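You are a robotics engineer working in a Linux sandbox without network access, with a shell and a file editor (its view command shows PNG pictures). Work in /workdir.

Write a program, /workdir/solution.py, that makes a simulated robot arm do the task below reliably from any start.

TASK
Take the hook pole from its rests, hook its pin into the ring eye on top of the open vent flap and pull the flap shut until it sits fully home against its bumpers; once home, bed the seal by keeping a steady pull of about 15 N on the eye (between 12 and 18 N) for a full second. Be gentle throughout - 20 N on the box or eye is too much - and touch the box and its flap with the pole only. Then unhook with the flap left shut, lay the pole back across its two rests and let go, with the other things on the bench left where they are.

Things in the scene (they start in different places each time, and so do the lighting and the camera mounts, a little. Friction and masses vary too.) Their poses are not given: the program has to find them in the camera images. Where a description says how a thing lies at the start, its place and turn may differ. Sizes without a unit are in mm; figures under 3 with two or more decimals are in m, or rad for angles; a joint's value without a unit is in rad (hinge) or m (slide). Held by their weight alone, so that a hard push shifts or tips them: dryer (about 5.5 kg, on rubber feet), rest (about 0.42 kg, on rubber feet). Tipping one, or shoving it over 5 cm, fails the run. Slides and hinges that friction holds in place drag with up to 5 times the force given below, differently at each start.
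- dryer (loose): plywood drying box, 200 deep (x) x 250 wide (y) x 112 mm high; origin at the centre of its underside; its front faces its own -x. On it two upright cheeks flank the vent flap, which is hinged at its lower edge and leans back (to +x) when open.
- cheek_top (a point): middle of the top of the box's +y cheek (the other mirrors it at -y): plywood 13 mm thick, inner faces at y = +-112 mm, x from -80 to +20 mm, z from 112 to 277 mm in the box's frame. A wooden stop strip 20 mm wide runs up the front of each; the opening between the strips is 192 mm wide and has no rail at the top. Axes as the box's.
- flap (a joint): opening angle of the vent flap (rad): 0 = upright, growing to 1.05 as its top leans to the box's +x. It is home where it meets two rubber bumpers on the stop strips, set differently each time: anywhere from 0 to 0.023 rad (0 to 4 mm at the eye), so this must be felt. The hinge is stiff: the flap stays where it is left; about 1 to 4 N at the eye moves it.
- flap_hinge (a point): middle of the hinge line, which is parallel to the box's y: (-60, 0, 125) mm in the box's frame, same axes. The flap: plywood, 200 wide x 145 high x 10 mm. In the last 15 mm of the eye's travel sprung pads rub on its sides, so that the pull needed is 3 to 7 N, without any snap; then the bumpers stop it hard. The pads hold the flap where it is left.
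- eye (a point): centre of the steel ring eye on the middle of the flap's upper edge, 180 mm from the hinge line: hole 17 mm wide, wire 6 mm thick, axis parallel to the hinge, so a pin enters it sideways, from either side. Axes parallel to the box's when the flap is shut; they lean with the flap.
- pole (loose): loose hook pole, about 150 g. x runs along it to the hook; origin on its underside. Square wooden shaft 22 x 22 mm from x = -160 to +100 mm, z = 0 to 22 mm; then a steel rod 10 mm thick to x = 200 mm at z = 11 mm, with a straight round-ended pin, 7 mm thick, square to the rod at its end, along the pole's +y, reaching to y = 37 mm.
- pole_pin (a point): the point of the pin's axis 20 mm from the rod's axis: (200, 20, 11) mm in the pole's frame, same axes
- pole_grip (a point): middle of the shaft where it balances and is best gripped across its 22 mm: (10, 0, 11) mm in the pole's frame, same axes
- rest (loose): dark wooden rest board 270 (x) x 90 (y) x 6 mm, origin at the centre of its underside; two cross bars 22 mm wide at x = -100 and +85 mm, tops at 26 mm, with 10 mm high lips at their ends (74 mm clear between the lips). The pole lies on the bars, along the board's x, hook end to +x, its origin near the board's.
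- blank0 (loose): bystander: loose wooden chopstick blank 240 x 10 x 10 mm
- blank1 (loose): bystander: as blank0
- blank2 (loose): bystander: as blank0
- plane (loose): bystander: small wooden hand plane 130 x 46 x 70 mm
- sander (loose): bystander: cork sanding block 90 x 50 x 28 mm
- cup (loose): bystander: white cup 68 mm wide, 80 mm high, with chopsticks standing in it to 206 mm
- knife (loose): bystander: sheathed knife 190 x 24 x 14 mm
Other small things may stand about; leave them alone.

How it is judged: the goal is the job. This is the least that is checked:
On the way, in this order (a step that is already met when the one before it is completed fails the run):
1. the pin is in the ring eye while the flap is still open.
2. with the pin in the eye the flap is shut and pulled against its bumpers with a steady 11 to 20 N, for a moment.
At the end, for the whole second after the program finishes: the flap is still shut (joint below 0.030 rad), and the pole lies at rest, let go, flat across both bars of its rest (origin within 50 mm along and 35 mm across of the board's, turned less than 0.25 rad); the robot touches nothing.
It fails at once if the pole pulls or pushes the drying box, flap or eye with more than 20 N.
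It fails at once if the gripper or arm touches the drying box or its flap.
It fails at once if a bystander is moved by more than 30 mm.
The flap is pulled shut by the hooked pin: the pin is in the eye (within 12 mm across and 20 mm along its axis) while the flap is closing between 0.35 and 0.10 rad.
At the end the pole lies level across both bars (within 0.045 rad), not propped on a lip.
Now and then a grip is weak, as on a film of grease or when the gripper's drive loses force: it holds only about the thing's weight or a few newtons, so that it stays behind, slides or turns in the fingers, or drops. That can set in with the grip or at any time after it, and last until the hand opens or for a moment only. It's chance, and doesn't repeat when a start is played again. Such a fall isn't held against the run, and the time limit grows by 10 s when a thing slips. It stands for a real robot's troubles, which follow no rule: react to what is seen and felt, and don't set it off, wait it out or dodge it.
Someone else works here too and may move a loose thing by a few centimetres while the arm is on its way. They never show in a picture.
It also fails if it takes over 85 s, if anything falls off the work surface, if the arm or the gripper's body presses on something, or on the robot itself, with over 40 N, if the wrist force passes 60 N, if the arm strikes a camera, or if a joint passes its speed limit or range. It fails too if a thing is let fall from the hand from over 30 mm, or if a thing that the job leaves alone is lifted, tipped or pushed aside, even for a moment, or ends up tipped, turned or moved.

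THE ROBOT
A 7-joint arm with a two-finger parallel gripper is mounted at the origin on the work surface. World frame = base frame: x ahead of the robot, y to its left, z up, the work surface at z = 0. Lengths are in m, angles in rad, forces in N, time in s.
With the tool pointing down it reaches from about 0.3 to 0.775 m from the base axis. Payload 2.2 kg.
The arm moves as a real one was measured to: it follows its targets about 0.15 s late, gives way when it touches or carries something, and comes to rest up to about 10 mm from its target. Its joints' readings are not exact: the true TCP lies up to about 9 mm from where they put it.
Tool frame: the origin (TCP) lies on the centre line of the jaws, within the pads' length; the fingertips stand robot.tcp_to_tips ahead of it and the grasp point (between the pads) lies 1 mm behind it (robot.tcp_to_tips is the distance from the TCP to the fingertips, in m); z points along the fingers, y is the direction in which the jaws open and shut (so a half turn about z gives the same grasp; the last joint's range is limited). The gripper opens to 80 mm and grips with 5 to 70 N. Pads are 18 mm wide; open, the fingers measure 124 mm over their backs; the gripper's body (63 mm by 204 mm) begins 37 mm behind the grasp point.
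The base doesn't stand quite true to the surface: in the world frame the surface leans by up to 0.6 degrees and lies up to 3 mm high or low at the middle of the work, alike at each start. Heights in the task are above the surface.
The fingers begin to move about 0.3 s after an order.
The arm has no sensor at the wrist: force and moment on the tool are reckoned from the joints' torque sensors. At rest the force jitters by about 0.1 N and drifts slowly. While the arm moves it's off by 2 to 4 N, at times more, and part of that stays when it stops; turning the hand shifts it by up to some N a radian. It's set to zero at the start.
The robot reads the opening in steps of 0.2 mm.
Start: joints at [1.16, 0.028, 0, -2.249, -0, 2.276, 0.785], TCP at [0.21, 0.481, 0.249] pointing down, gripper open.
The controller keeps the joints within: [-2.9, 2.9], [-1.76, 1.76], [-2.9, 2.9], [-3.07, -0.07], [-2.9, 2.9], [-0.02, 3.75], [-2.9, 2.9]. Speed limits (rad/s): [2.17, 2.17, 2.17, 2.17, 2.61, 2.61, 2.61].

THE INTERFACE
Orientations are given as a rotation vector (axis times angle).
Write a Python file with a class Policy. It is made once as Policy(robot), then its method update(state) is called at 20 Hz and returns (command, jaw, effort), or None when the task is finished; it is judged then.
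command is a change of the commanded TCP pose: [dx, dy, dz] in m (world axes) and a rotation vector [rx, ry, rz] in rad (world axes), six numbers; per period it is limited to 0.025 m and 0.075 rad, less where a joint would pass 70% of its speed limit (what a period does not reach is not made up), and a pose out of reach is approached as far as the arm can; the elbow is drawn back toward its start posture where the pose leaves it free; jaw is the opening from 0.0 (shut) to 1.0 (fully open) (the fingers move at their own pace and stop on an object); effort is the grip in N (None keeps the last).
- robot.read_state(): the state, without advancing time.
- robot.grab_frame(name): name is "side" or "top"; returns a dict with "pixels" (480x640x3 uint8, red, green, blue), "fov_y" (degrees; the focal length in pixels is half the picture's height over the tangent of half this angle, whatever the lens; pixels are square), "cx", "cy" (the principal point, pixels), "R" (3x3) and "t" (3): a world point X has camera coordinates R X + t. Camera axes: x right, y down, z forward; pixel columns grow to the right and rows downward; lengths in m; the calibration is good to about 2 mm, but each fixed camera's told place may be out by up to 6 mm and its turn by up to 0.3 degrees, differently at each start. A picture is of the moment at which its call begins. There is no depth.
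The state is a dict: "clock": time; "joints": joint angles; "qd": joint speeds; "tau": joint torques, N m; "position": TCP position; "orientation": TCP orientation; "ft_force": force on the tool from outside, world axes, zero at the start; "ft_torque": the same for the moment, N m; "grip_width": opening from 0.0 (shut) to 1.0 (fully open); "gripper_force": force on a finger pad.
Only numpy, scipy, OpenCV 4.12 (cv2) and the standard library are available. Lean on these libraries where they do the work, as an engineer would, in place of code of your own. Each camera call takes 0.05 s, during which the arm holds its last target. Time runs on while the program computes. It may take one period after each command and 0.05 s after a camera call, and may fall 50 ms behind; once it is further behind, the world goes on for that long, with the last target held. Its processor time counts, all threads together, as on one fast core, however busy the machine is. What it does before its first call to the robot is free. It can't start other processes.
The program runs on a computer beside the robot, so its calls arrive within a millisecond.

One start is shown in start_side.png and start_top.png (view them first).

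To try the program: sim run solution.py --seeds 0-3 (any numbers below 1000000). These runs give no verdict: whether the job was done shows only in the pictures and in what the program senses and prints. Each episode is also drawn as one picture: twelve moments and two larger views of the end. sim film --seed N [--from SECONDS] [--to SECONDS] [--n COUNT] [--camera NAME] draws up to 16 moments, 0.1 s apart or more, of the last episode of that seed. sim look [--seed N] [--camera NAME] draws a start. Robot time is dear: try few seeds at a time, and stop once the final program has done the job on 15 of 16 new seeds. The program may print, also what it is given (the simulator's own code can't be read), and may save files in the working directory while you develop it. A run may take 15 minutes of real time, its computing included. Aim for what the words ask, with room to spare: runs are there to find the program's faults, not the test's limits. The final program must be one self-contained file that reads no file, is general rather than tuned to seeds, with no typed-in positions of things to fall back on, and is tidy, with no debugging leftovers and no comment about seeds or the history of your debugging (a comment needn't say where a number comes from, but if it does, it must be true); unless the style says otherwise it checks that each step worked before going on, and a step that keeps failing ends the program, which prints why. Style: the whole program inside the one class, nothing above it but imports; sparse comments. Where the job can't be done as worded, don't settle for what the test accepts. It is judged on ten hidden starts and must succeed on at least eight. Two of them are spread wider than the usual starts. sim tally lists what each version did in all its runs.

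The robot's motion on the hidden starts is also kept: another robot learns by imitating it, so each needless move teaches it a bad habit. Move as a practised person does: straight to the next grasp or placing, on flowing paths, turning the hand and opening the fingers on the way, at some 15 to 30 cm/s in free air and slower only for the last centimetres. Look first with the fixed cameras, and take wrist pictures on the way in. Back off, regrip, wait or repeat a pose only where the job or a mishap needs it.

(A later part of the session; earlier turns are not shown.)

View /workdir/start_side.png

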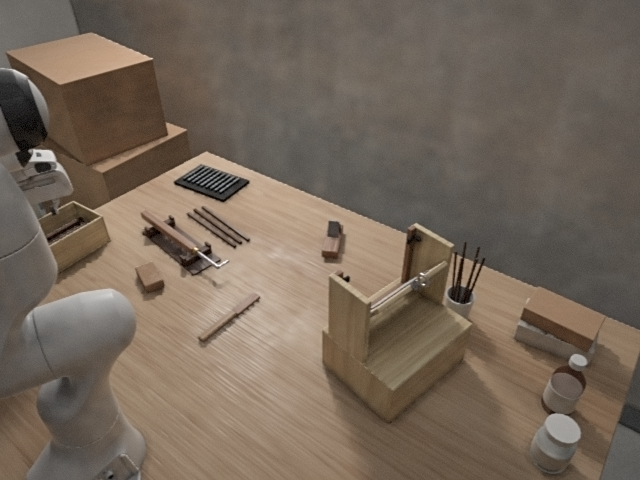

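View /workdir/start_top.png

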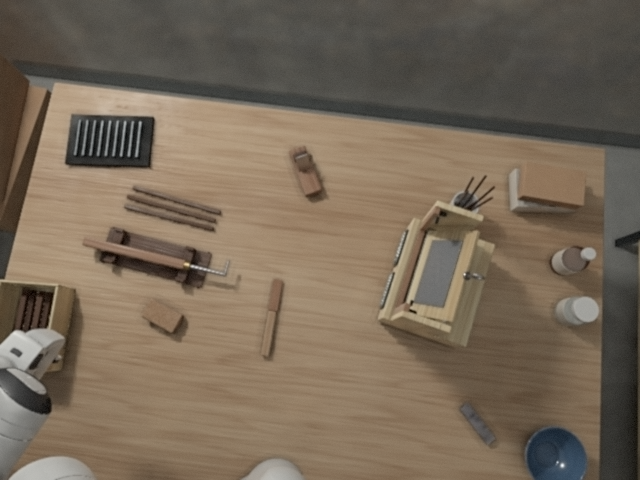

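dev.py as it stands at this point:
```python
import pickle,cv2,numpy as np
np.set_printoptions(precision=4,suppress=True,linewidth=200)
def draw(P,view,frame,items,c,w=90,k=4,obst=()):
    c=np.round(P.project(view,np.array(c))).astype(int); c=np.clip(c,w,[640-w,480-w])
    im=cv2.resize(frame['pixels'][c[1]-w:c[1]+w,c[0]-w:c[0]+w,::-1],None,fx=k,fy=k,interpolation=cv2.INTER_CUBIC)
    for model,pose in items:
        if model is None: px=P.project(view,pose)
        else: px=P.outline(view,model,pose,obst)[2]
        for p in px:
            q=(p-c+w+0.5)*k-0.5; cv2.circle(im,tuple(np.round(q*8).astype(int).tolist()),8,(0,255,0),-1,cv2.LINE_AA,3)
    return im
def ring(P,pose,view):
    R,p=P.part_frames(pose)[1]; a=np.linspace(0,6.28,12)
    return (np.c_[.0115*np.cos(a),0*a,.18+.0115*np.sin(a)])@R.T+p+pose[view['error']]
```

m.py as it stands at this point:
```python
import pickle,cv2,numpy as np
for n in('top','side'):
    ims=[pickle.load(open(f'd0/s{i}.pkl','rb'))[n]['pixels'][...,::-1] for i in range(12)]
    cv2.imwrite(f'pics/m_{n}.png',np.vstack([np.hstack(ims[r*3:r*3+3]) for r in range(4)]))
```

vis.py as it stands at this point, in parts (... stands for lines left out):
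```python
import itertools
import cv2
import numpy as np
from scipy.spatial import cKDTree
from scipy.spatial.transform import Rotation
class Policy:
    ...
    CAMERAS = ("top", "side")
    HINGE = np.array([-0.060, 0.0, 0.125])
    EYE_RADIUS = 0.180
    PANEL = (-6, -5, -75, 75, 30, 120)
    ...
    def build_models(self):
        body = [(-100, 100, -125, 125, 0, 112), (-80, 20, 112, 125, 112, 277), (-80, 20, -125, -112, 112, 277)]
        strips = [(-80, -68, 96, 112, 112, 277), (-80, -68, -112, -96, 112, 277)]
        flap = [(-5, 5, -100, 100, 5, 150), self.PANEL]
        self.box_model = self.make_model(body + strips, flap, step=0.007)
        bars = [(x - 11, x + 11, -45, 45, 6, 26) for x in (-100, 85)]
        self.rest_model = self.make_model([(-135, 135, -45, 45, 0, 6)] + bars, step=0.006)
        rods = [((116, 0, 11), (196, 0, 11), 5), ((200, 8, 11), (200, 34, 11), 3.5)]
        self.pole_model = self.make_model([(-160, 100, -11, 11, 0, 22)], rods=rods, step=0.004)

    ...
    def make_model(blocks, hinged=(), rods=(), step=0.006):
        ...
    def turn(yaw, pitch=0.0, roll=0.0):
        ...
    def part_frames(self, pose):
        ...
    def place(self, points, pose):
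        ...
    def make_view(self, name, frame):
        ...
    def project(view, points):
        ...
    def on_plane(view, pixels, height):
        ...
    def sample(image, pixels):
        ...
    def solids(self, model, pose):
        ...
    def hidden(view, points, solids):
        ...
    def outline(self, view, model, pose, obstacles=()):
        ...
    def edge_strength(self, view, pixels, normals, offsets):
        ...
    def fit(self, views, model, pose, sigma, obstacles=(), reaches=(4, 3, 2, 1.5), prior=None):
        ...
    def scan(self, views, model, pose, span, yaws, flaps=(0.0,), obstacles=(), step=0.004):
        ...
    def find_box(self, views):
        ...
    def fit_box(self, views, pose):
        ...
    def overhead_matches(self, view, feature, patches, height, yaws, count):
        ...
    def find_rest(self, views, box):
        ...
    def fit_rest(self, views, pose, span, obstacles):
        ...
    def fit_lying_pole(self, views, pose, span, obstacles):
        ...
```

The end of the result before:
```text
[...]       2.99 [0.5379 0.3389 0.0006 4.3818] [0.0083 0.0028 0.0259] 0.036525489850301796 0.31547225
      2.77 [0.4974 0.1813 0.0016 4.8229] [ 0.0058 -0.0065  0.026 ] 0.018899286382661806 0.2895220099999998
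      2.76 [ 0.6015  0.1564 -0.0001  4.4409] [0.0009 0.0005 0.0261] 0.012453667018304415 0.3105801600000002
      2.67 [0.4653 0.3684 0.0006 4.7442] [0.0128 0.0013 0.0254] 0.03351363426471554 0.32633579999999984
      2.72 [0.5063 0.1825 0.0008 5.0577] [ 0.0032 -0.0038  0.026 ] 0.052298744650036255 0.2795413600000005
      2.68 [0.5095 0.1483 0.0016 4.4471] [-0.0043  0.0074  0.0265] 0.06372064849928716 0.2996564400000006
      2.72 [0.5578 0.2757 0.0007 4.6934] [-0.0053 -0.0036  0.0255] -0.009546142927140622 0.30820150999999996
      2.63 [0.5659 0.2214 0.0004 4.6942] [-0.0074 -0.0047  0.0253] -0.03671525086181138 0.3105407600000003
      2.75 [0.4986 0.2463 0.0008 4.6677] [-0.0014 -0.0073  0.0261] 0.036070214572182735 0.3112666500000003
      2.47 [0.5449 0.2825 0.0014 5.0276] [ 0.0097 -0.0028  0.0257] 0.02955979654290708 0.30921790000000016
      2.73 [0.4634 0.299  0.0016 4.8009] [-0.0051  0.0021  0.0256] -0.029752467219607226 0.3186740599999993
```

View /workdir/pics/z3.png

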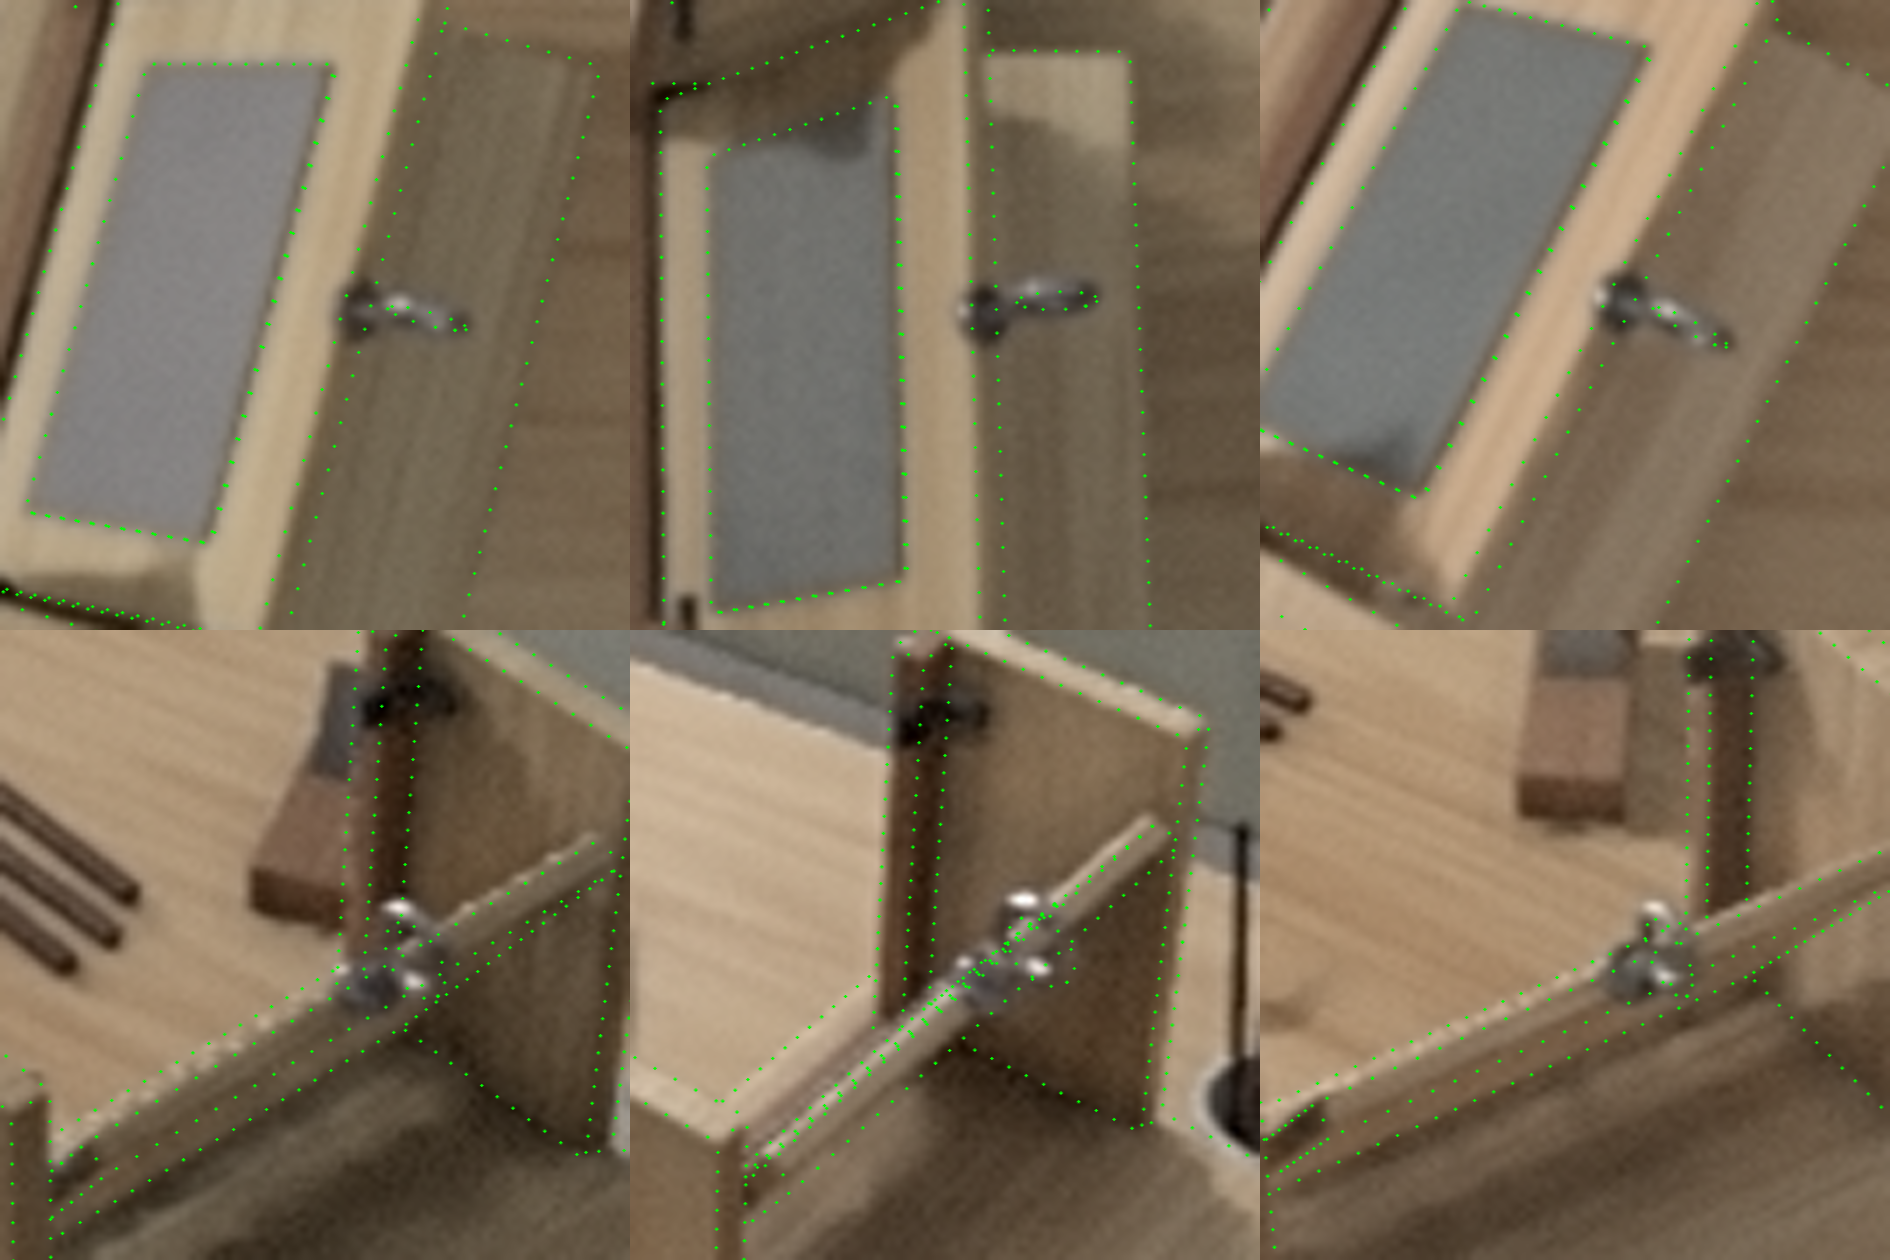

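```bash
cd /workdir; cat > t5.py <<'E'
from dev import *; import time
from vis import Policy
from scipy.optimize import minimize
P=Policy(); P.build_models(); D=[]
for i in range(12):
    d=pickle.load(open(f'd0/s{i}.pkl','rb'))
    V=[P.make_view(n,d[n]) for n in P.CAMERAS]
    D.append((V,P.find_box(V)[0]))
body = [(-100, 100, -125, 125, 0, 112), (-80, 20, 112, 125, 112, 277), (-80, 20, -125, -112, 112, 277)]
sigma = np.r_[0.03, 0.03, 0.002, 0.2, 0.005, 0.005, 0.3, [0.004] * 6]
def f(x,show=False):
    x0,z0,z1,p0,p1,pw,sx0,sx1,sy,bz=x
    b=[(-100, 100, -125, 125, bz, 112)]+body[1:]
    m=P.make_model(b+[(sx0,sx1,sy,112,112,277),(sx0,sx1,-112,-sy,112,277)],[(x0,x0+10,-100,100,z0,z1),(x0-.6,x0,-pw,pw,p0,p1)],step=.007)
    s=[];th=[]
    for V,pose in D:
        pr=pose.copy(); pr[[2,4,5]]=0; pr[7:]=0
        p,_=P.fit(V,m,pose,sigma,reaches=(2,1.5,1.5),prior=pr); th.append(p[6]-pose[6])
        for v in V:
            _,_,px,n=P.outline(v,m,p); e=P.edge_strength(v,px,n,np.array([-.5,0,.5]))[:,1]; s.append(np.mean(e/(e+.2)))
    return np.mean(s),np.mean(th)
x=np.array([-5,5,150,30,120,75,-80,-68,96,0.])
for k,nm in enumerate('x0 z0 z1 p0 p1 pw sx0 sx1 sy bz'.split()):
    r=[]
    for dx in (-4,-2,-1,0,1,2,4):
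        y=x.copy(); y[k]+=dx; r.append(f(y)[0]*1000)
    print(nm,x[k],np.round(np.array(r)-r[3],1))
E
export OMP_NUM_THREADS=1 OPENBLAS_NUM_THREADS=1; python3 t5.py
```

```text
x0 -5.0 [ -7.4   0.2   0.6   0.   -2.   -4.9 -13.5]
z0 5.0 [-1.9  0.2  0.2  0.  -0.3 -0.9 -3.2]
z1 150.0 [-1.9 -0.1 -0.   0.  -0.3 -1.3 -5.1]
p0 30.0 [-0.5  0.5  0.6  0.  -0.7 -1.6 -3.4]
p1 120.0 [-6.7 -3.1 -1.1  0.   0.5  0.7 -0.8]
pw 75.0 [-8.1 -3.9 -1.3  0.   0.5 -0.  -3.9]
sx0 -80.0 [-5.8 -2.3 -1.1  0.   1.4  2.   1.4]
sx1 -68.0 [-3.2 -1.3 -0.3  0.  -0.1 -0.9 -2.9]
sy 96.0 [-4.6 -2.2 -0.9  0.   0.7  0.7 -0.4]
bz 0.0 [ 1.3  0.9  0.6  0.  -0.3 -0.5  0.6]
```

```bash
cd /workdir; sed -i 's/(-80, -68, 96, 112, 112, 277), (-80, -68, -112, -96, 112, 277)/(-78, -68, 96, 112, 112, 277), (-78, -68, -112, -96, 112, 277)/' vis.py
cat > exp1.txt <<'E'

    def __init__(self, robot):
        self.build_models(); self.robot=robot
        self.state=robot.read_state(); self.log=[]; self.frames=[]; self.tag=''
        self.cp=self.state['position'].copy(); self.cR=Rotation.from_rotvec(self.state['orientation'])
        self.p=self.cp.copy(); self.R=self.cR; self.trim=np.zeros(3); self.rtrim=np.zeros(3); self.jaw=0.8; self.eff=60
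        self.script=self.job()
    def look(self):
        d={'tag':self.tag}
        for n in self.CAMERAS:
            d[n+'_state']=self.robot.read_state(); d[n]=self.robot.grab_frame(n)
        self.frames.append(d); return [self.make_view(n,d[n]) for n in self.CAMERAS]
    def update(self,st):
        self.state=st
        try: next(self.script)
        except StopIteration:
            import pickle,os
            pickle.dump(dict(log=self.log,frames=self.frames,box=self.box,pole=self.pole,rest=self.rest),open('/workdir/data/e_%d.pkl'%(self.box[0]*1e4),'wb')); print(int(self.box[0]*1e4)); return None
        R=Rotation.from_rotvec(self.rtrim)*self.R
        dp=self.p+self.trim-self.cp; dr=(R*self.cR.inv()).as_rotvec(); self.cp=self.cp+dp; self.cR=R
        self.log.append(dict(st,tag=self.tag,p=self.p.copy(),R=self.R.as_rotvec(),cp=self.cp.copy(),cR=self.cR.as_rotvec()))
        return np.r_[dp,dr],self.jaw,self.eff
    def go(self,pts,R,T):
        from scipy.interpolate import BPoly
        c=BPoly(np.array([self.p]+list(pts))[:,None],[0,1]); R0=self.R; dr=(Rotation.from_matrix(R)*R0.inv()).as_rotvec()
        for u in np.linspace(0,1,int(T*20)+1)[1:]:
            s=u*u*(3-2*u); self.p=c(s); self.R=Rotation.from_rotvec(dr*s)*R0; yield
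    def wait(self,T,g=0):
        for _ in range(int(T*20)):
            self.trim+=g*(self.p-self.state['position']); self.rtrim+=g*(self.R*Rotation.from_rotvec(self.state['orientation']).inv()).as_rotvec(); yield
    def job(self):
        V=self.look(); self.box,_=self.find_box(V); _,self.rest,self.pole=self.find_rest(V,self.box)
        G=self.turn(0,-0.3)@np.diag([-1,1,-1]); Rp=self.turn(self.pole[3]); g=self.pole[:3]+Rp@[.01,0,.010]; up=np.array([0,0,1.])
        self.tag='reach'; yield from self.go([g+.15*up,g+.03*up],Rp@G,2.0); yield from self.wait(.6); self.look()
        self.tag='down'; yield from self.go([g],Rp@G,.6); yield from self.wait(.4); yield from self.wait(.8,.15)
        self.tag='grip'; self.jaw=0; yield from self.wait(1.2); self.look()
        Rb=self.turn(self.box[3]); th=self.box[6]
        def at(th,y,pitch):
            R=Rb@self.turn(0,pitch); e=self.box[:3]+Rb@(self.HINGE+[.18*np.sin(th),y,.18*np.cos(th)])
            return e-R@[.19,.02,0],R@G
        p,R=at(th,-.03,.45)
        self.tag='carry'; yield from self.go([g+.35*up,p-Rb[:,0]*.1+.12*up,p],R,3.0); yield from self.wait(.8); self.look()
        self.tag='trim'; yield from self.wait(1.2,.15); V=self.look()
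        st=self.state; Rh=Rotation.from_rotvec(st['orientation']).as_matrix(); Rq=Rh@G.T
        pose=np.r_[st['position']-Rq@[.01,0,.011],Rotation.from_matrix(Rq).as_euler('ZYX'),0,self.box[7:]]
        ob=self.solids(self.box_model,self.box)+[(Rh,st['position'],np.array(b)) for b in ([[-.035,-.105,-.12],[.035,.105,-.036]],[[-.012,-.04,-.04],[.012,.04,.009]],[[-.06,-.06,-.4],[.06,.06,-.1]])]
        q=max((self.scan(V,self.pole_model,pose+dz*(np.arange(13)==2),.016,(0,),obstacles=ob,step=.002) for dz in np.arange(-.012,.013,.003)),key=lambda a:a[0])[1]
        q,seen=self.fit(V,self.pole_model,q,np.r_[.01,.01,.01,.02,.03,.02,0,[0]*6],ob)
        self.frames[-1].update(guess=pose,fit=q,ob=ob)
        pin=lambda q:q[:3]+self.turn(*q[3:6])@[.2,.02,.011]
        off=pin(q)-pin(pose); print('off',off,q[3:6]-pose[3:6],seen,'w',st['grip_width'])
        self.tag='align'; yield from self.go([p-off],R,.5); yield from self.wait(.3); yield from self.wait(.8,.15); self.look()
        self.tag='insert'; yield from self.go([at(th,0,.45)[0]-off],R,1.5); yield from self.wait(.5); self.look()
        self.tag='pull'
        for k,u in enumerate(np.linspace(0,1,90)):
            s=u*u*(3-2*u); p,R=at(th+(0.05-th)*s,0,.45-.4*s); self.p=p-off; self.R=Rotation.from_matrix(R); yield
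        yield from self.wait(.5); self.look()
        self.tag='creep'
        for k in range(200):
            self.p=self.p-Rb[:,0]*.0004; yield
            if self.state['ft_force']@Rb[:,0]>14: break
        self.tag='hold'; yield from self.wait(1.5); self.look()
        self.tag='back'
        for k in range(50):
            self.p=self.p+Rb[:,0]*.0004; yield
        yield from self.wait(.7); self.look()
E
cat vis.py exp1.txt > exp1.py; sim run exp1.py --seeds 0-1
```

```text
seed 0: ran (30.02 s, 0.72 s of it while the program computed)
  peaks (forces smoothed over 0.04 s; joint_speed as a share of its limit): {'wrist_N': 14.58, 'joint_speed': 0.35}
  printed:
    off [-0.00133613  0.00115695  0.00509157] [-0.00146826  0.01984674  0.00772409] [0.50863066 0.61419337] w 0.2674285714285714
    4700
seed 1: ran (36.85 s, 0.65 s of it while the program computed)
  peaks (forces smoothed over 0.04 s; joint_speed as a share of its limit): {'wrist_N': 1.9, 'joint_speed': 0.36}
  printed:
    off [-0.0081521   0.015568    0.00270192] [ 0.00638176 -0.01273515 -0.0036061 ] [0.17278436 0.38518275] w 0.005813664596273292
    6194
seed 0 drawn, picture: /workdir/pics/film_14_0.png
seed 1 drawn, picture: /workdir/pics/film_14_1.png
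2 run
```

View /workdir/pics/film_14_0.png

View /workdir/pics/film_14_1.png

```bash
cd /workdir; python3 -c "import matplotlib; print(matplotlib.__version__)"; cat > lg.py <<'E'
from dev import *; import sys
from scipy.spatial.transform import Rotation as Ro
d=pickle.load(open(sys.argv[1],'rb')); L=d['log']; Rb=Ro.from_euler('z',d['box'][3]).as_matrix()
f=lambda a,n=1:' '.join('%6.*f'%(n,x) for x in a)
for l in L[::int(sys.argv[2])]:
    if len(sys.argv)>3 and l['tag'] not in sys.argv[3:]: continue
    er=(Ro.from_rotvec(l['orientation'])*Ro.from_rotvec(l['cR']).inv()).as_rotvec()
    print('%5.2f %-6s'%(l['clock'],l['tag']),f((l['position']-d['box'][:3])@Rb*1e3),'|e',f((l['position']-l['cp'])@Rb*1e3),'|r',f(er@Rb*1e3,0),'|F',f(l['ft_force']@Rb),'|M',f(l['ft_torque']@Rb,2),'%.1f %.0f'%(l['grip_width']*80,l['gripper_force']))
E
python3 lg.py data/e_4700.pkl 4
```

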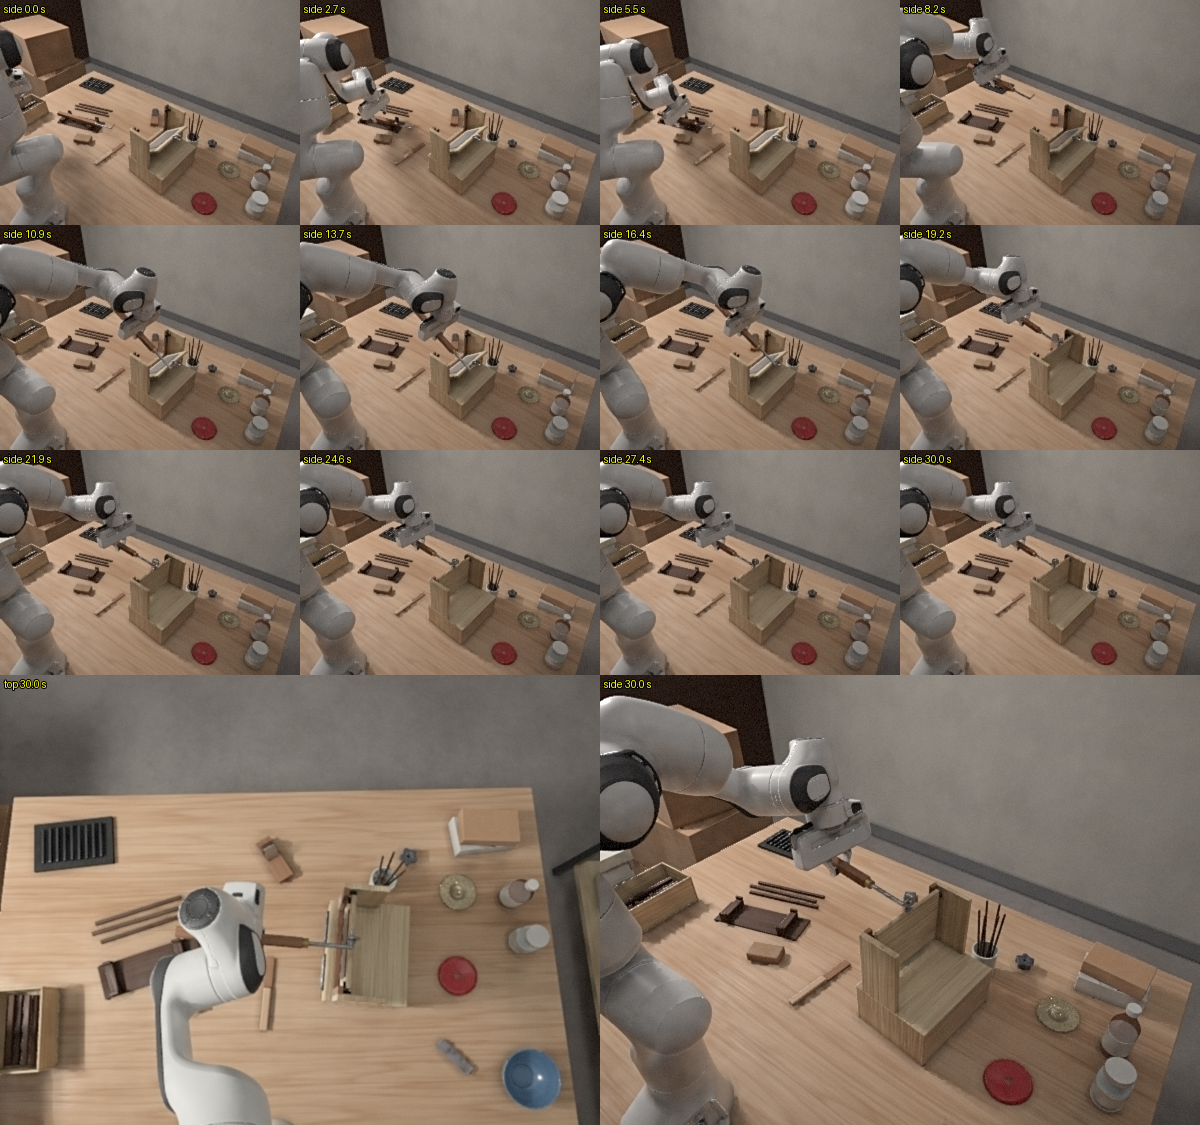

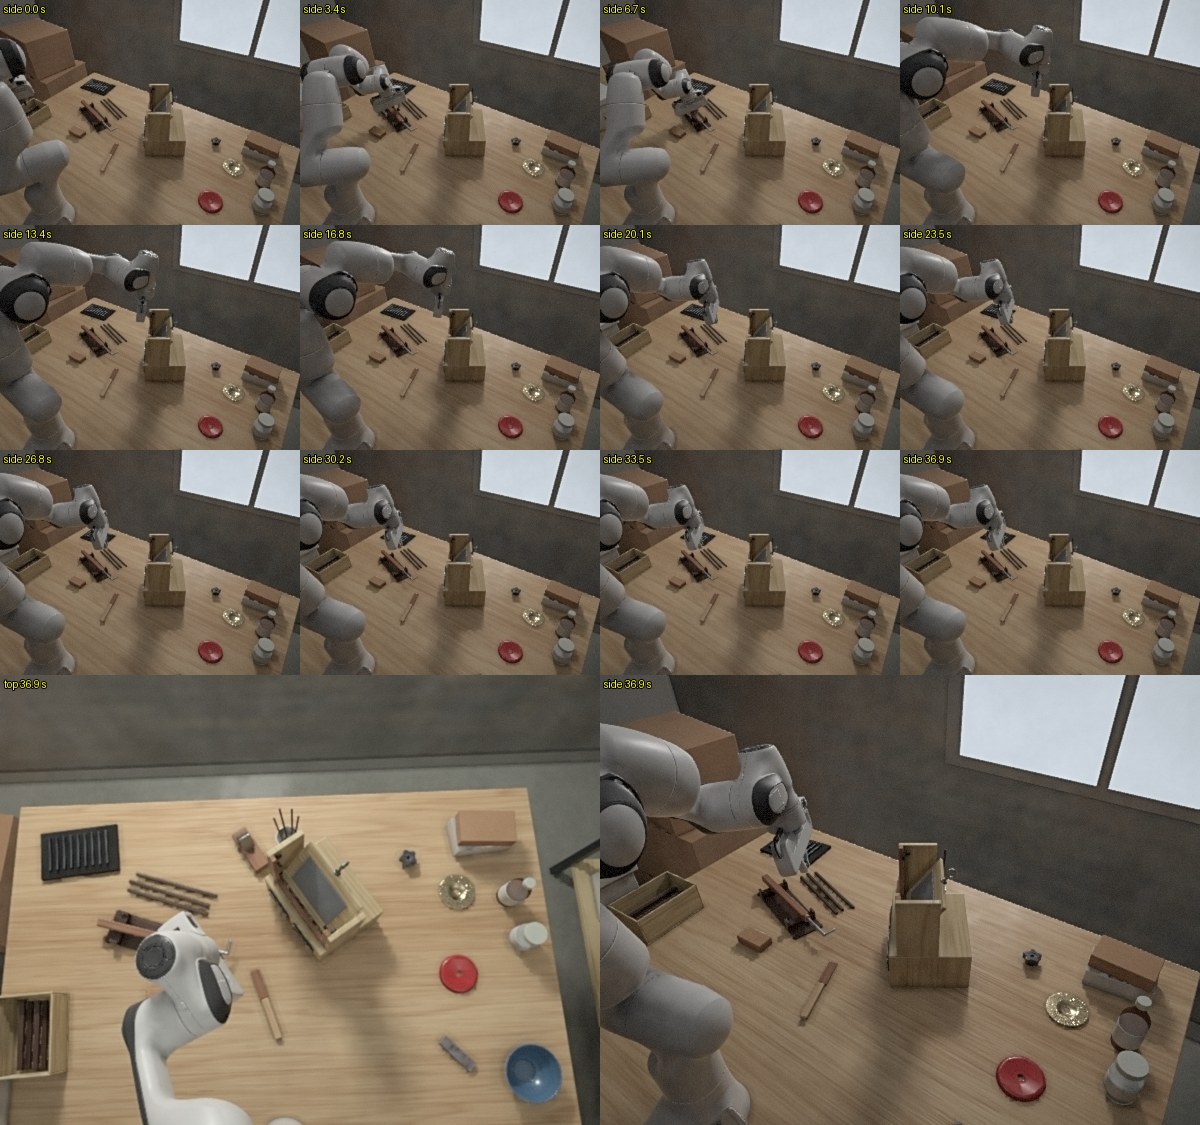

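```text
 0.00 reach  -679.1 -336.5  249.0 |e   -0.5   -1.0    0.2 |r     -0      1     -1 |F    0.0    0.0    0.0 |M   0.00  -0.00  -0.00 80.0 0
 1.02 reach  -678.8 -335.9  248.8 |e  -12.0  -21.4    5.2 |r     -0     13    -29 |F   -0.6   -0.4    0.1 |M  -0.05   0.07  -0.00 80.0 0
 1.23 reach  -667.7 -316.4  244.1 |e  -23.9  -43.0   11.9 |r     -4     28    -77 |F   -0.6   -0.8   -0.2 |M  -0.06   0.09  -0.02 73.8 0
 1.43 reach  -641.6 -271.3  233.2 |e  -26.1  -48.4   18.2 |r     -7     39   -114 |F   -1.4   -1.1   -0.9 |M  -0.14   0.27  -0.05 64.2 0
 1.62 reach  -609.7 -222.1  216.4 |e  -22.2  -49.1   23.7 |r    -10     40   -136 |F   -1.0   -0.9   -0.6 |M  -0.11   0.25  -0.04 64.0 0
 1.82 reach  -578.9 -175.5  194.6 |e  -14.8  -44.3   28.3 |r    -12     45   -146 |F    0.1   -1.0   -0.9 |M  -0.14   0.17  -0.01 64.0 0
 2.02 reach  -556.2 -135.7  168.7 |e   -8.8  -34.4   30.8 |r    -11     48   -145 |F   -0.9   -2.4   -2.3 |M  -0.33   0.41  -0.09 64.0 0
 2.23 reach  -541.1 -107.7  139.7 |e   -3.3  -23.5   29.4 |r    -12     44   -134 |F    0.2   -4.2   -2.1 |M  -0.67   0.30  -0.12 64.0 0
 2.42 reach  -533.0  -91.6  111.6 |e    0.6  -14.6   24.6 |r    -13     34   -113 |F    0.9   -4.4   -2.5 |M  -0.71   0.28  -0.13 64.0 0
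 2.62 reach  -530.3  -84.7   88.0 |e    2.4   -9.5   16.3 |r    -13     21    -83 |F    1.2   -3.9   -2.6 |M  -0.67   0.30  -0.12 64.0 0
 2.83 reach  -529.9  -82.1   72.7 |e    2.8   -6.9    4.8 |r    -12      5    -46 |F    1.6   -4.9   -2.6 |M  -0.84   0.22  -0.18 64.0 0
 3.02 reach  -530.5  -80.5   68.8 |e    2.2   -5.3    1.0 |r    -12     -2    -29 |F    1.5   -4.5   -2.6 |M  -0.77   0.28  -0.18 64.0 0
 3.23 reach  -531.2  -79.8   69.5 |e    1.5   -4.6    1.6 |r    -11     -1    -26 |F    1.6   -4.1   -2.7 |M  -0.71   0.28  -0.16 64.0 0
 3.42 down   -531.2  -79.8   69.5 |e    1.5   -4.5    2.2 |r    -10     -1    -25 |F    1.6   -4.2   -2.7 |M  -0.72   0.27  -0.17 64.0 0
 3.73 down   -531.1  -79.8   69.3 |e    1.6   -4.6   12.7 |r    -11     -2    -25 |F    1.5   -4.3   -2.4 |M  -0.70   0.28  -0.16 64.0 0
 3.92 down   -530.2  -80.9   61.4 |e    2.5   -5.7   18.8 |r    -13     -4    -22 |F    1.3   -4.8   -1.9 |M  -0.82   0.28  -0.19 64.0 0
 4.12 down   -529.5  -82.3   45.3 |e    3.3   -7.1    7.4 |r    -17     -5    -15 |F    1.3   -5.0   -2.4 |M  -0.85   0.31  -0.21 64.0 0
 4.33 down   -530.7  -81.2   38.8 |e    2.0   -6.0    0.9 |r    -16     -5    -12 |F    0.9   -4.8   -2.9 |M  -0.82   0.38  -0.22 64.0 0
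 4.53 down   -531.8  -80.2   39.6 |e    1.0   -5.7    2.0 |r    -17     -4    -14 |F    1.1   -4.9   -2.7 |M  -0.83   0.33  -0.22 64.0 0
 4.72 down   -531.8  -79.9   39.7 |e    1.6   -8.4    3.2 |r    -25     -6    -21 |F    1.2   -5.0   -2.8 |M  -0.86   0.34  -0.24 64.0 0
 4.92 down   -531.6  -77.5   40.0 |e    2.4   -8.0    4.7 |r    -24     -4    -22 |F    1.2   -5.1   -3.1 |M  -0.88   0.37  -0.23 64.0 0
 5.12 down   -531.9  -75.7   38.6 |e    2.7   -6.8    4.2 |r    -21     -2    -19 |F    1.5   -5.5   -2.9 |M  -0.94   0.30  -0.22 64.0 0
 5.33 grip   -532.6  -74.9   37.4 |e    2.2   -5.9    2.9 |r    -20     -1    -16 |F    1.6   -5.5   -2.8 |M  -0.96   0.26  -0.23 64.0 0
 5.53 grip   -532.9  -74.5   37.3 |e    1.9   -5.6    2.9 |r    -20     -1    -16 |F    1.9   -5.5   -2.6 |M  -0.97   0.22  -0.22 64.0 0
 5.72 grip   -532.9  -74.5   37.3 |e    1.9   -5.6    2.9 |r    -20     -1    -16 |F    1.8   -5.5   -2.6 |M  -0.97   0.23  -0.23 57.8 0
 5.92 grip   -532.9  -74.4   37.3 |e    1.9   -5.5    2.9 |r    -20     -1    -16 |F    1.7   -5.4   -2.7 |M  -0.97   0.23  -0.23 38.4 0
 6.12 grip   -532.8  -74.4   37.4 |e    2.0   -5.5    2.9 |r    -19     -1    -16 |F    1.7   -5.6   -2.6 |M  -0.98   0.24  -0.25 21.4 60
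 6.33 grip   -532.8  -74.4   37.3 |e    2.0   -5.5    2.9 |r    -19     -1    -16 |F    1.8   -5.6   -2.7 |M  -0.98   0.24  -0.24 21.4 60
 6.53 carry  -532.8  -74.4   37.3 |e    2.0   -5.5    2.1 |r    -19     -1    -16 |F    1.7   -5.7   -2.7 |M  -0.99   0.24  -0.24 21.4 60
 6.83 carry  -533.0  -74.1   37.5 |e    1.5   -5.2  -17.2 |r    -17     -9     -9 |F    1.7   -5.7   -4.4 |M  -1.04   0.34  -0.24 21.4 60
 7.03 carry  -536.8  -68.4   45.9 |e   -5.6    0.2  -49.1 |r     -1    -15      3 |F    2.3   -5.9   -6.8 |M  -1.08   0.32  -0.24 21.4 60
 7.22 carry  -540.5  -59.3   85.2 |e  -19.3    8.6  -63.2 |r     25    -21     14 |F    0.1   -4.4   -5.3 |M  -0.89   0.52  -0.17 21.4 60
 7.42 carry  -530.6  -55.6  144.1 |e  -30.0   10.8  -63.0 |r     35    -38     21 |F    0.8   -4.8   -5.0 |M  -0.92   0.35  -0.15 21.4 60
 7.62 carry  -507.5  -53.2  205.4 |e  -39.9   10.8  -58.1 |r     35    -50     22 |F   -0.4   -4.1   -4.5 |M  -0.78   0.48  -0.13 21.4 60
 7.83 carry  -471.7  -50.4  263.1 |e  -49.2   10.5  -48.8 |r     32    -59     21 |F    0.2   -4.4   -3.3 |M  -0.87   0.26  -0.10 21.4 60
 8.03 carry  -423.4  -47.3  312.2 |e  -54.9   10.0  -36.1 |r     28    -66     20 |F   -0.4   -4.3   -2.5 |M  -0.82   0.30  -0.09 21.4 60
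 8.22 carry  -366.2  -44.6  348.5 |e  -55.9    8.9  -22.4 |r     23    -70     17 |F    0.1   -4.9   -1.3 |M  -0.92   0.11  -0.05 21.4 60
 8.43 carry  -305.4  -42.5  370.2 |e  -52.3    7.5   -9.7 |r     18    -71     15 |F    0.3   -4.3   -1.4 |M  -0.81   0.04  -0.01 21.4 60
 8.62 carry  -247.0  -41.2  377.9 |e  -45.0    6.1    0.6 |r     14    -69     13 |F    0.9   -3.9   -2.1 |M  -0.71  -0.10   0.03 21.4 60
 8.82 carry  -195.7  -41.4  374.0 |e  -35.2    4.0    7.7 |r      4    -66     12 |F   -0.3   -3.5   -1.7 |M  -0.62   0.01   0.01 21.4 60
 9.03 carry  -155.5  -46.1  364.4 |e  -25.3   -1.8   13.2 |r    -12    -57     12 |F    1.3   -4.2   -1.1 |M  -0.73  -0.32   0.13 21.4 60
 9.22 carry  -127.6  -49.7  351.6 |e  -16.8   -5.8   15.1 |r    -18    -42     10 |F    0.7   -3.9    0.1 |M  -0.72  -0.23   0.11 21.4 60
 9.43 carry  -110.3  -48.9  335.8 |e   -9.6   -5.2    9.6 |r    -22    -31      6 |F    0.2   -3.4   -0.8 |M  -0.59  -0.24   0.11 21.4 60
 9.62 carry  -100.5  -47.7  324.8 |e   -2.0   -4.0    1.2 |r    -26    -17     -1 |F    0.4   -2.8   -0.8 |M  -0.52  -0.30   0.11 21.4 60
 9.82 carry   -98.6  -47.1  322.4 |e   -0.1   -3.4   -1.3 |r    -26    -10     -4 |F    1.1   -2.8   -0.5 |M  -0.54  -0.43   0.16 21.4 60
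10.03 carry   -99.9  -46.8  323.7 |e   -1.4   -3.1    0.1 |r    -23     -9     -3 |F    1.3   -3.1   -0.3 |M  -0.58  -0.48   0.20 21.4 60
10.22 carry   -99.6  -47.0  323.7 |e   -1.1   -3.3    0.0 |r    -23     -9     -4 |F    1.3   -3.0   -0.1 |M  -0.55  -0.47   0.19 21.4 60
10.43 trim    -99.6  -46.9  323.5 |e   -1.6   -2.8   -0.7 |r    -24    -10     -1 |F    1.3   -2.8   -0.0 |M  -0.54  -0.46   0.18 21.4 60
10.72 trim    -99.0  -47.0  323.6 |e   -2.8   -1.0   -2.7 |r    -25    -14      4 |F    1.0   -2.8    0.1 |M  -0.54  -0.41   0.16 21.4 60
10.93 trim    -96.5  -47.4  324.5 |e   -1.0    0.3   -3.6 |r    -24    -14      1 |F    0.6   -3.1    0.0 |M  -0.58  -0.34   0.15 21.4 60
11.12 trim    -95.5  -47.5  325.4 |e    0.6    1.6   -3.9 |r    -21    -14     -3 |F    0.7   -2.9   -0.4 |M  -0.55  -0.36   0.14 21.4 60
11.32 trim    -95.8  -47.5  326.2 |e    0.6    3.2   -3.8 |r    -17    -15     -6 |F    0.7   -3.3   -0.7 |M  -0.58  -0.41   0.17 21.4 60
11.53 trim    -96.0  -47.9  326.2 |e    0.7    4.2   -4.2 |r    -15    -16     -7 |F    0.7   -3.2   -0.8 |M  -0.59  -0.40   0.17 21.4 60
11.72 align   -96.0  -48.3  326.2 |e    0.9    4.6   -4.5 |r    -12    -17     -7 |F    0.6   -3.1   -0.7 |M  -0.55  -0.38   0.15 21.4 60
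12.03 align   -96.0  -48.7  326.2 |e    0.5    3.5   -2.1 |r    -12    -16     -7 |F    0.8   -2.9   -0.9 |M  -0.51  -0.40   0.16 21.4 60
12.22 align   -96.0  -49.8  325.0 |e   -0.1    1.7   -0.9 |r    -14    -15     -6 |F    0.4   -2.8   -0.7 |M  -0.50  -0.37   0.13 21.4 60
12.43 align   -96.0  -51.1  323.6 |e   -0.1    0.4   -2.1 |r    -16    -13     -5 |F    0.2   -3.2   -0.6 |M  -0.60  -0.32   0.14 21.4 60
12.62 align   -96.1  -51.2  323.7 |e   -0.3   -0.2   -1.8 |r    -15    -12     -5 |F    0.1   -3.0   -0.4 |M  -0.55  -0.31   0.14 21.4 60
12.82 align   -96.2  -51.3  323.9 |e   -0.8   -1.8   -0.5 |r    -14    -11     -5 |F    0.0   -2.9   -0.4 |M  -0.54  -0.28   0.12 21.4 60
13.03 align   -96.2  -51.3  323.8 |e   -1.2   -3.5    0.6 |r    -12    -10     -5 |F    0.3   -2.9   -0.3 |M  -0.53  -0.30   0.12 21.4 60
13.22 align   -96.2  -51.3  322.2 |e   -1.7   -5.2   -0.5 |r    -16     -9     -4 |F    0.3   -2.9   -0.2 |M  -0.53  -0.29   0.13 21.4 60
13.43 insert  -96.1  -51.3  320.8 |e   -2.0   -6.5   -2.2 |r    -20     -8     -4 |F    0.3   -3.5   -0.2 |M  -0.65  -0.31   0.16 21.4 60
13.72 insert  -95.9  -50.4  321.3 |e   -1.7   -7.8   -1.7 |r    -19     -9     -4 |F    0.5   -3.6   -0.4 |M  -0.62  -0.34   0.16 21.4 60
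13.93 insert  -96.1  -48.9  321.5 |e   -1.9  -10.5   -1.5 |r    -19     -9     -4 |F    0.4   -3.8   -0.2 |M  -0.70  -0.32   0.17 21.4 60
14.12 insert  -96.2  -45.0  321.7 |e   -2.0  -12.1   -1.3 |r    -18     -9     -5 |F   -0.2   -4.2   -0.3 |M  -0.74  -0.25   0.16 21.4 60
14.32 insert  -96.1  -39.5  321.5 |e   -2.0  -12.6   -1.5 |r    -18    -10     -5 |F    0.0   -5.0    0.0 |M  -1.01  -0.35   0.03 21.4 60
14.53 insert  -94.8  -33.7  322.2 |e   -0.6  -12.4   -0.8 |r    -16    -12     -6 |F    0.9   -4.0    0.7 |M  -0.72  -0.55   0.13 21.4 60
14.72 insert  -95.1  -27.7  322.2 |e   -1.0  -10.6   -0.8 |r    -16    -13     -6 |F    0.9   -4.0   -0.2 |M  -0.70  -0.59   0.14 21.4 60
14.93 insert  -94.9  -23.0  321.9 |e   -0.8   -8.0   -1.1 |r    -16    -14     -6 |F    0.9   -3.3   -0.2 |M  -0.61  -0.59   0.12 21.4 60
15.12 insert  -94.8  -20.4  321.8 |e   -0.7   -5.5   -1.2 |r    -16    -14     -6 |F    0.7   -3.8    0.2 |M  -0.69  -0.55   0.13 21.4 60
15.32 insert  -94.8  -20.0  321.8 |e   -0.6   -5.1   -1.2 |r    -16    -14     -7 |F    0.8   -3.8    0.3 |M  -0.69  -0.55   0.15 21.4 60
15.53 pull    -94.7  -20.0  321.8 |e   -0.6   -5.1   -1.2 |r    -16    -14     -7 |F    0.9   -3.9    0.1 |M  -0.69  -0.57   0.15 21.4 60
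15.82 pull    -94.7  -20.0  321.9 |e    0.2   -5.1   -1.3 |r    -16    -12     -7 |F    0.9   -3.8    0.0 |M  -0.67  -0.57   0.14 21.4 60
16.02 pull    -95.4  -19.8  321.9 |e    1.7   -5.0   -1.9 |r    -16     -6     -5 |F    1.4   -3.5    0.1 |M  -0.65  -0.66   0.14 21.4 60
16.23 pull    -97.3  -19.3  322.2 |e    3.3   -4.4   -2.6 |r    -15      3     -1 |F    2.3   -3.6    0.1 |M  -0.67  -0.98   0.10 21.4 60
16.43 pull    -98.8  -18.8  322.5 |e    6.5   -3.9   -3.5 |r    -15     16      2 |F    5.3   -4.2   -0.6 |M  -0.78  -1.73   0.03 21.4 60
16.62 pull    -99.7  -18.3  322.6 |e   11.4   -3.4   -4.6 |r    -14     27      3 |F    7.9   -4.2   -1.9 |M  -0.82  -2.22  -0.04 21.4 60
16.82 pull   -104.8  -17.3  322.5 |e   13.1   -2.4   -5.9 |r    -19     31      1 |F    7.9   -4.2   -2.0 |M  -0.83  -2.31  -0.14 21.4 60
17.02 pull   -110.8  -16.2  322.5 |e   14.8   -1.3   -7.1 |r    -24     32     -1 |F    8.7   -4.2   -1.1 |M  -0.86  -2.45  -0.16 21.4 60
17.23 pull   -117.8  -15.3  323.7 |e   16.3   -0.5   -6.6 |r    -26     34     -3 |F    8.4   -4.2   -1.1 |M  -0.85  -2.34  -0.18 21.4 60
17.43 pull   -126.0  -14.5  325.7 |e   17.2    0.4   -5.1 |r    -27     35     -4 |F    8.8   -4.1   -1.5 |M  -0.79  -2.34  -0.16 21.4 60
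17.62 pull   -135.1  -13.8  326.7 |e   17.7    1.1   -4.1 |r    -29     36     -5 |F    8.9   -4.9   -2.7 |M  -0.83  -2.36  -0.13 21.4 60
17.82 pull   -145.1  -13.7  327.1 |e   17.6    1.1   -3.2 |r    -31     36     -4 |F    7.3   -5.0   -1.5 |M  -0.89  -2.04  -0.19 21.4 60
18.02 pull   -155.3  -13.9  327.1 |e   17.3    1.0   -2.2 |r    -33     36     -4 |F    7.3   -3.3   -0.7 |M  -0.59  -1.99  -0.18 21.4 60
18.23 pull   -165.6  -14.0  326.4 |e   16.9    0.8   -1.4 |r    -34     35     -3 |F    7.4   -3.7   -1.2 |M  -0.61  -1.93  -0.16 21.4 60
18.43 pull   -175.8  -14.3  325.5 |e   16.3    0.5   -0.4 |r    -33     33     -3 |F    7.7   -3.2   -0.8 |M  -0.49  -1.94  -0.08 21.4 60
18.62 pull   -185.8  -14.9  324.5 |e   15.5   -0.0    0.8 |r    -31     31     -1 |F    6.7   -2.9   -1.2 |M  -0.40  -1.67  -0.06 21.4 60
18.82 pull   -195.3  -15.8  323.3 |e   14.6   -0.9    2.1 |r    -28     29      2 |F    6.2   -2.8   -1.6 |M  -0.34  -1.48   0.02 21.4 60
19.02 pull   -203.9  -16.9  322.1 |e   13.7   -2.0    3.4 |r    -25     27      5 |F    6.9   -1.2   -2.0 |M  -0.04  -1.47   0.14 21.4 60
19.23 pull   -211.6  -17.6  320.3 |e   12.8   -2.8    4.0 |r    -23     24      6 |F    5.7   -1.2   -1.9 |M  -0.04  -1.18   0.11 21.4 60
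19.43 pull   -218.1  -17.8  317.3 |e   11.9   -2.9    3.4 |r    -22     20      6 |F    6.0   -1.8   -2.3 |M  -0.12  -1.23   0.12 21.4 60
19.62 pull   -223.5  -18.0  315.0 |e   10.8   -3.1    2.9 |r    -21     16      7 |F    5.1   -1.0   -1.7 |M  -0.02  -1.04   0.12 21.4 60
19.82 pull   -227.6  -18.1  313.1 |e    9.6   -3.3    2.3 |r    -20     11      6 |F    5.4   -1.4   -1.4 |M  -0.07  -1.07   0.13 21.4 60
20.02 pull   -230.4  -18.2  311.7 |e    8.0   -3.4    1.5 |r    -19      6      6 |F    5.0   -1.4   -1.2 |M  -0.07  -1.00   0.11 21.4 60
20.23 pull   -232.0  -18.3  311.1 |e    6.5   -3.4    0.9 |r    -18      2      6 |F    4.8   -1.6   -1.4 |M  -0.12  -0.94   0.10 21.4 60
20.43 pull   -232.4  -18.3  311.0 |e    6.1   -3.4    0.8 |r    -17      0      6 |F    5.2   -1.5   -1.6 |M  -0.10  -0.96   0.07 21.4 60
20.62 creep  -232.6  -18.3  311.0 |e    6.3   -3.4    0.9 |r    -17     -0      6 |F    5.0   -1.3   -1.7 |M  -0.07  -0.94   0.09 21.4 60
20.93 creep  -232.9  -18.3  311.0 |e    7.6   -3.4    0.8 |r    -17      0      6 |F    5.2   -1.4   -1.9 |M  -0.09  -0.96   0.07 21.4 60
21.12 creep  -233.8  -18.3  310.9 |e    8.3   -3.5    0.7 |r    -16     -1      6 |F    6.1   -1.5   -1.7 |M  -0.10  -1.14   0.07 21.4 60
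21.32 creep  -234.3  -18.4  310.8 |e    9.4   -3.5    0.6 |r    -15     -2      6 |F    6.8   -1.3   -1.7 |M  -0.11  -1.27   0.08 21.4 60
21.52 creep  -234.8  -18.4  310.7 |e   10.5   -3.5    0.5 |r    -15     -3      5 |F    7.2   -1.3   -1.7 |M  -0.08  -1.38   0.07 21.4 60
21.73 creep  -235.3  -18.4  310.5 |e   11.6   -3.5    0.4 |r    -14     -4      5 |F    8.2   -1.1   -1.9 |M  -0.05  -1.55   0.08 21.4 60
21.93 creep  -235.8  -18.4  310.4 |e   12.7   -3.5    0.2 |r    -14     -5      5 |F    8.7   -1.0   -1.7 |M  -0.03  -1.66   0.09 21.4 60
22.12 creep  -236.9  -18.4  310.3 |e   13.2   -3.5    0.1 |r    -13     -5      5 |F    8.9   -1.2   -1.8 |M  -0.03  -1.70   0.08 21.4 60
22.32 creep  -239.9  -18.5  310.3 |e   11.8   -3.6    0.2 |r    -12     -5      5 |F    7.3   -1.5   -2.0 |M  -0.10  -1.39   0.03 21.4 60
22.52 creep  -242.6  -18.5  310.3 |e   10.6   -3.7    0.1 |r    -10     -5      6 |F    6.7   -1.5   -1.9 |M  -0.11  -1.28  -0.01 21.4 60
22.73 creep  -243.7  -18.4  310.3 |e   11.2   -3.5    0.1 |r    -10     -4      5 |F    7.8   -1.5   -2.2 |M  -0.09  -1.51   0.01 21.4 60
22.93 creep  -243.9  -18.2  310.3 |e   12.6   -3.3    0.1 |r     -9     -4      4 |F    8.7   -1.4   -1.9 |M  -0.08  -1.71  -0.01 21.4 60
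23.12 creep  -244.1  -18.0  310.2 |e   14.0   -3.1   -0.0 |r     -9     -5      3 |F   10.2   -1.4   -1.8 |M  -0.09  -1.99  -0.01 21.4 60
23.32 creep  -244.3  -17.8  310.0 |e   15.4   -2.9   -0.1 |r     -8     -6      2 |F   11.1   -1.5   -2.1 |M  -0.09  -2.16  -0.03 21.4 60
23.52 creep  -244.5  -17.6  309.9 |e   16.8   -2.7   -0.2 |r     -7     -7      1 |F   12.1   -1.5   -1.9 |M  -0.11  -2.37  -0.04 21.4 60
23.73 creep  -244.6  -17.4  309.8 |e   18.2   -2.5   -0.3 |r     -7     -9      0 |F   13.6   -1.5   -2.1 |M  -0.10  -2.62  -0.04 21.4 60
23.93 hold   -244.8  -17.2  309.7 |e   18.5   -2.3   -0.5 |r     -6    -10     -1 |F   14.5   -1.4   -2.3 |M  -0.09  -2.80  -0.06 21.4 60
24.12 hold   -244.8  -17.1  309.6 |e   18.4   -2.2   -0.6 |r     -6    -10     -1 |F   14.5   -1.4   -2.5 |M  -0.08  -2.77  -0.05 21.4 60
24.32 hold   -244.8  -17.0  309.6 |e   18.4   -2.2   -0.5 |r     -6    -10     -1 |F   14.5   -1.4   -2.4 |M  -0.08  -2.79  -0.05 21.4 60
24.52 hold   -244.8  -17.0  309.6 |e   18.4   -2.2   -0.5 |r     -5    -10     -1 |F   14.5   -1.4   -2.4 |M  -0.07  -2.79  -0.06 21.4 60
24.73 hold   -244.9  -17.0  309.6 |e   18.4   -2.1   -0.5 |r     -5    -10     -1 |F   14.5   -1.6   -2.4 |M  -0.10  -2.79  -0.06 21.4 60
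24.93 hold   -244.9  -17.0  309.6 |e   18.4   -2.1   -0.6 |r     -5    -10     -1 |F   14.5   -1.6   -2.4 |M  -0.11  -2.79  -0.06 21.4 60
25.12 hold   -244.9  -17.0  309.6 |e   18.4   -2.1   -0.6 |r     -5    -10     -2 |F   14.6   -1.5   -2.4 |M  -0.10  -2.78  -0.05 21.4 60
25.32 back   -244.9  -17.0  309.6 |e   18.0   -2.1   -0.6 |r     -5    -10     -2 |F   14.4   -1.5   -2.4 |M  -0.09  -2.78  -0.07 21.4 60
25.62 back   -244.8  -17.0  309.6 |e   16.5   -2.1   -0.6 |r     -5    -10     -2 |F   13.9   -1.5   -2.3 |M  -0.10  -2.66  -0.06 21.4 60
25.82 back   -244.6  -16.9  309.6 |e   15.1   -2.1   -0.6 |r     -5     -9     -2 |F   12.7   -1.6   -2.2 |M  -0.12  -2.44  -0.05 21.4 60
26.02 back   -244.5  -16.9  309.6 |e   13.6   -2.1   -0.6 |r     -5     -9     -2 |F   11.4   -1.7   -2.0 |M  -0.13  -2.21  -0.04 21.4 60
26.23 back   -244.4  -16.9  309.6 |e   12.1   -2.0   -0.6 |r     -5     -9     -3 |F   10.3   -1.7   -2.0 |M  -0.15  -2.00  -0.04 21.4 60
26.43 back   -244.3  -16.9  309.6 |e   10.6   -2.0   -0.6 |r     -5     -9     -3 |F    9.3   -1.9   -2.0 |M  -0.17  -1.78  -0.04 21.4 60
26.62 back   -244.1  -16.9  309.6 |e    9.2   -2.0   -0.6 |r     -5     -8     -3 |F    8.3   -1.8   -1.9 |M  -0.20  -1.56  -0.03 21.4 60
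26.82 back   -244.0  -16.9  309.6 |e    7.7   -2.0   -0.6 |r     -5     -8     -3 |F    7.1   -2.0   -1.9 |M  -0.19  -1.33  -0.02 21.4 60
27.02 back   -243.8  -16.8  309.6 |e    6.3   -2.0   -0.6 |r     -5     -8     -4 |F    5.9   -2.1   -2.0 |M  -0.21  -1.11  -0.01 21.4 60
27.23 back   -243.7  -16.8  309.6 |e    4.8   -1.9   -0.6 |r     -5     -8     -4 |F    4.5   -2.2   -2.0 |M  -0.21  -0.86  -0.02 21.4 60
27.43 back   -243.5  -16.8  309.6 |e    3.4   -1.9   -0.6 |r     -5     -8     -4 |F    3.4   -2.1   -2.0 |M  -0.23  -0.62  -0.03 21.4 60
27.62 back   -243.2  -16.7  309.6 |e    2.1   -1.9   -0.6 |r     -5     -8     -5 |F    2.3   -2.4   -2.0 |M  -0.30  -0.34  -0.08 21.4 60
27.82 back   -242.9  -16.7  309.6 |e    0.8   -1.8   -0.6 |r     -6     -7     -6 |F    1.3   -2.7   -2.3 |M  -0.33  -0.12  -0.08 21.4 60
28.02 back   -242.2  -16.6  309.6 |e    1.1   -1.7   -0.6 |r     -6     -7     -7 |F    0.9   -2.8   -2.6 |M  -0.36   0.06  -0.09 21.4 60
28.23 back   -242.0  -16.6  309.6 |e    1.3   -1.7   -0.6 |r     -6     -7     -8 |F    0.7   -2.8   -2.6 |M  -0.37   0.09  -0.09 21.4 60
28.43 back   -242.0  -16.6  309.6 |e    1.3   -1.7   -0.6 |r     -6     -7     -8 |F    0.7   -2.8   -2.5 |M  -0.36   0.09  -0.09 21.4 60
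Traceback (most recent call last):
  File "<string>", line 1, in <module>
    import matplotlib; print(matplotlib.__version__)
    ^^^^^^^^^^^^^^^^^
ModuleNotFoundError: No module named 'matplotlib'
```

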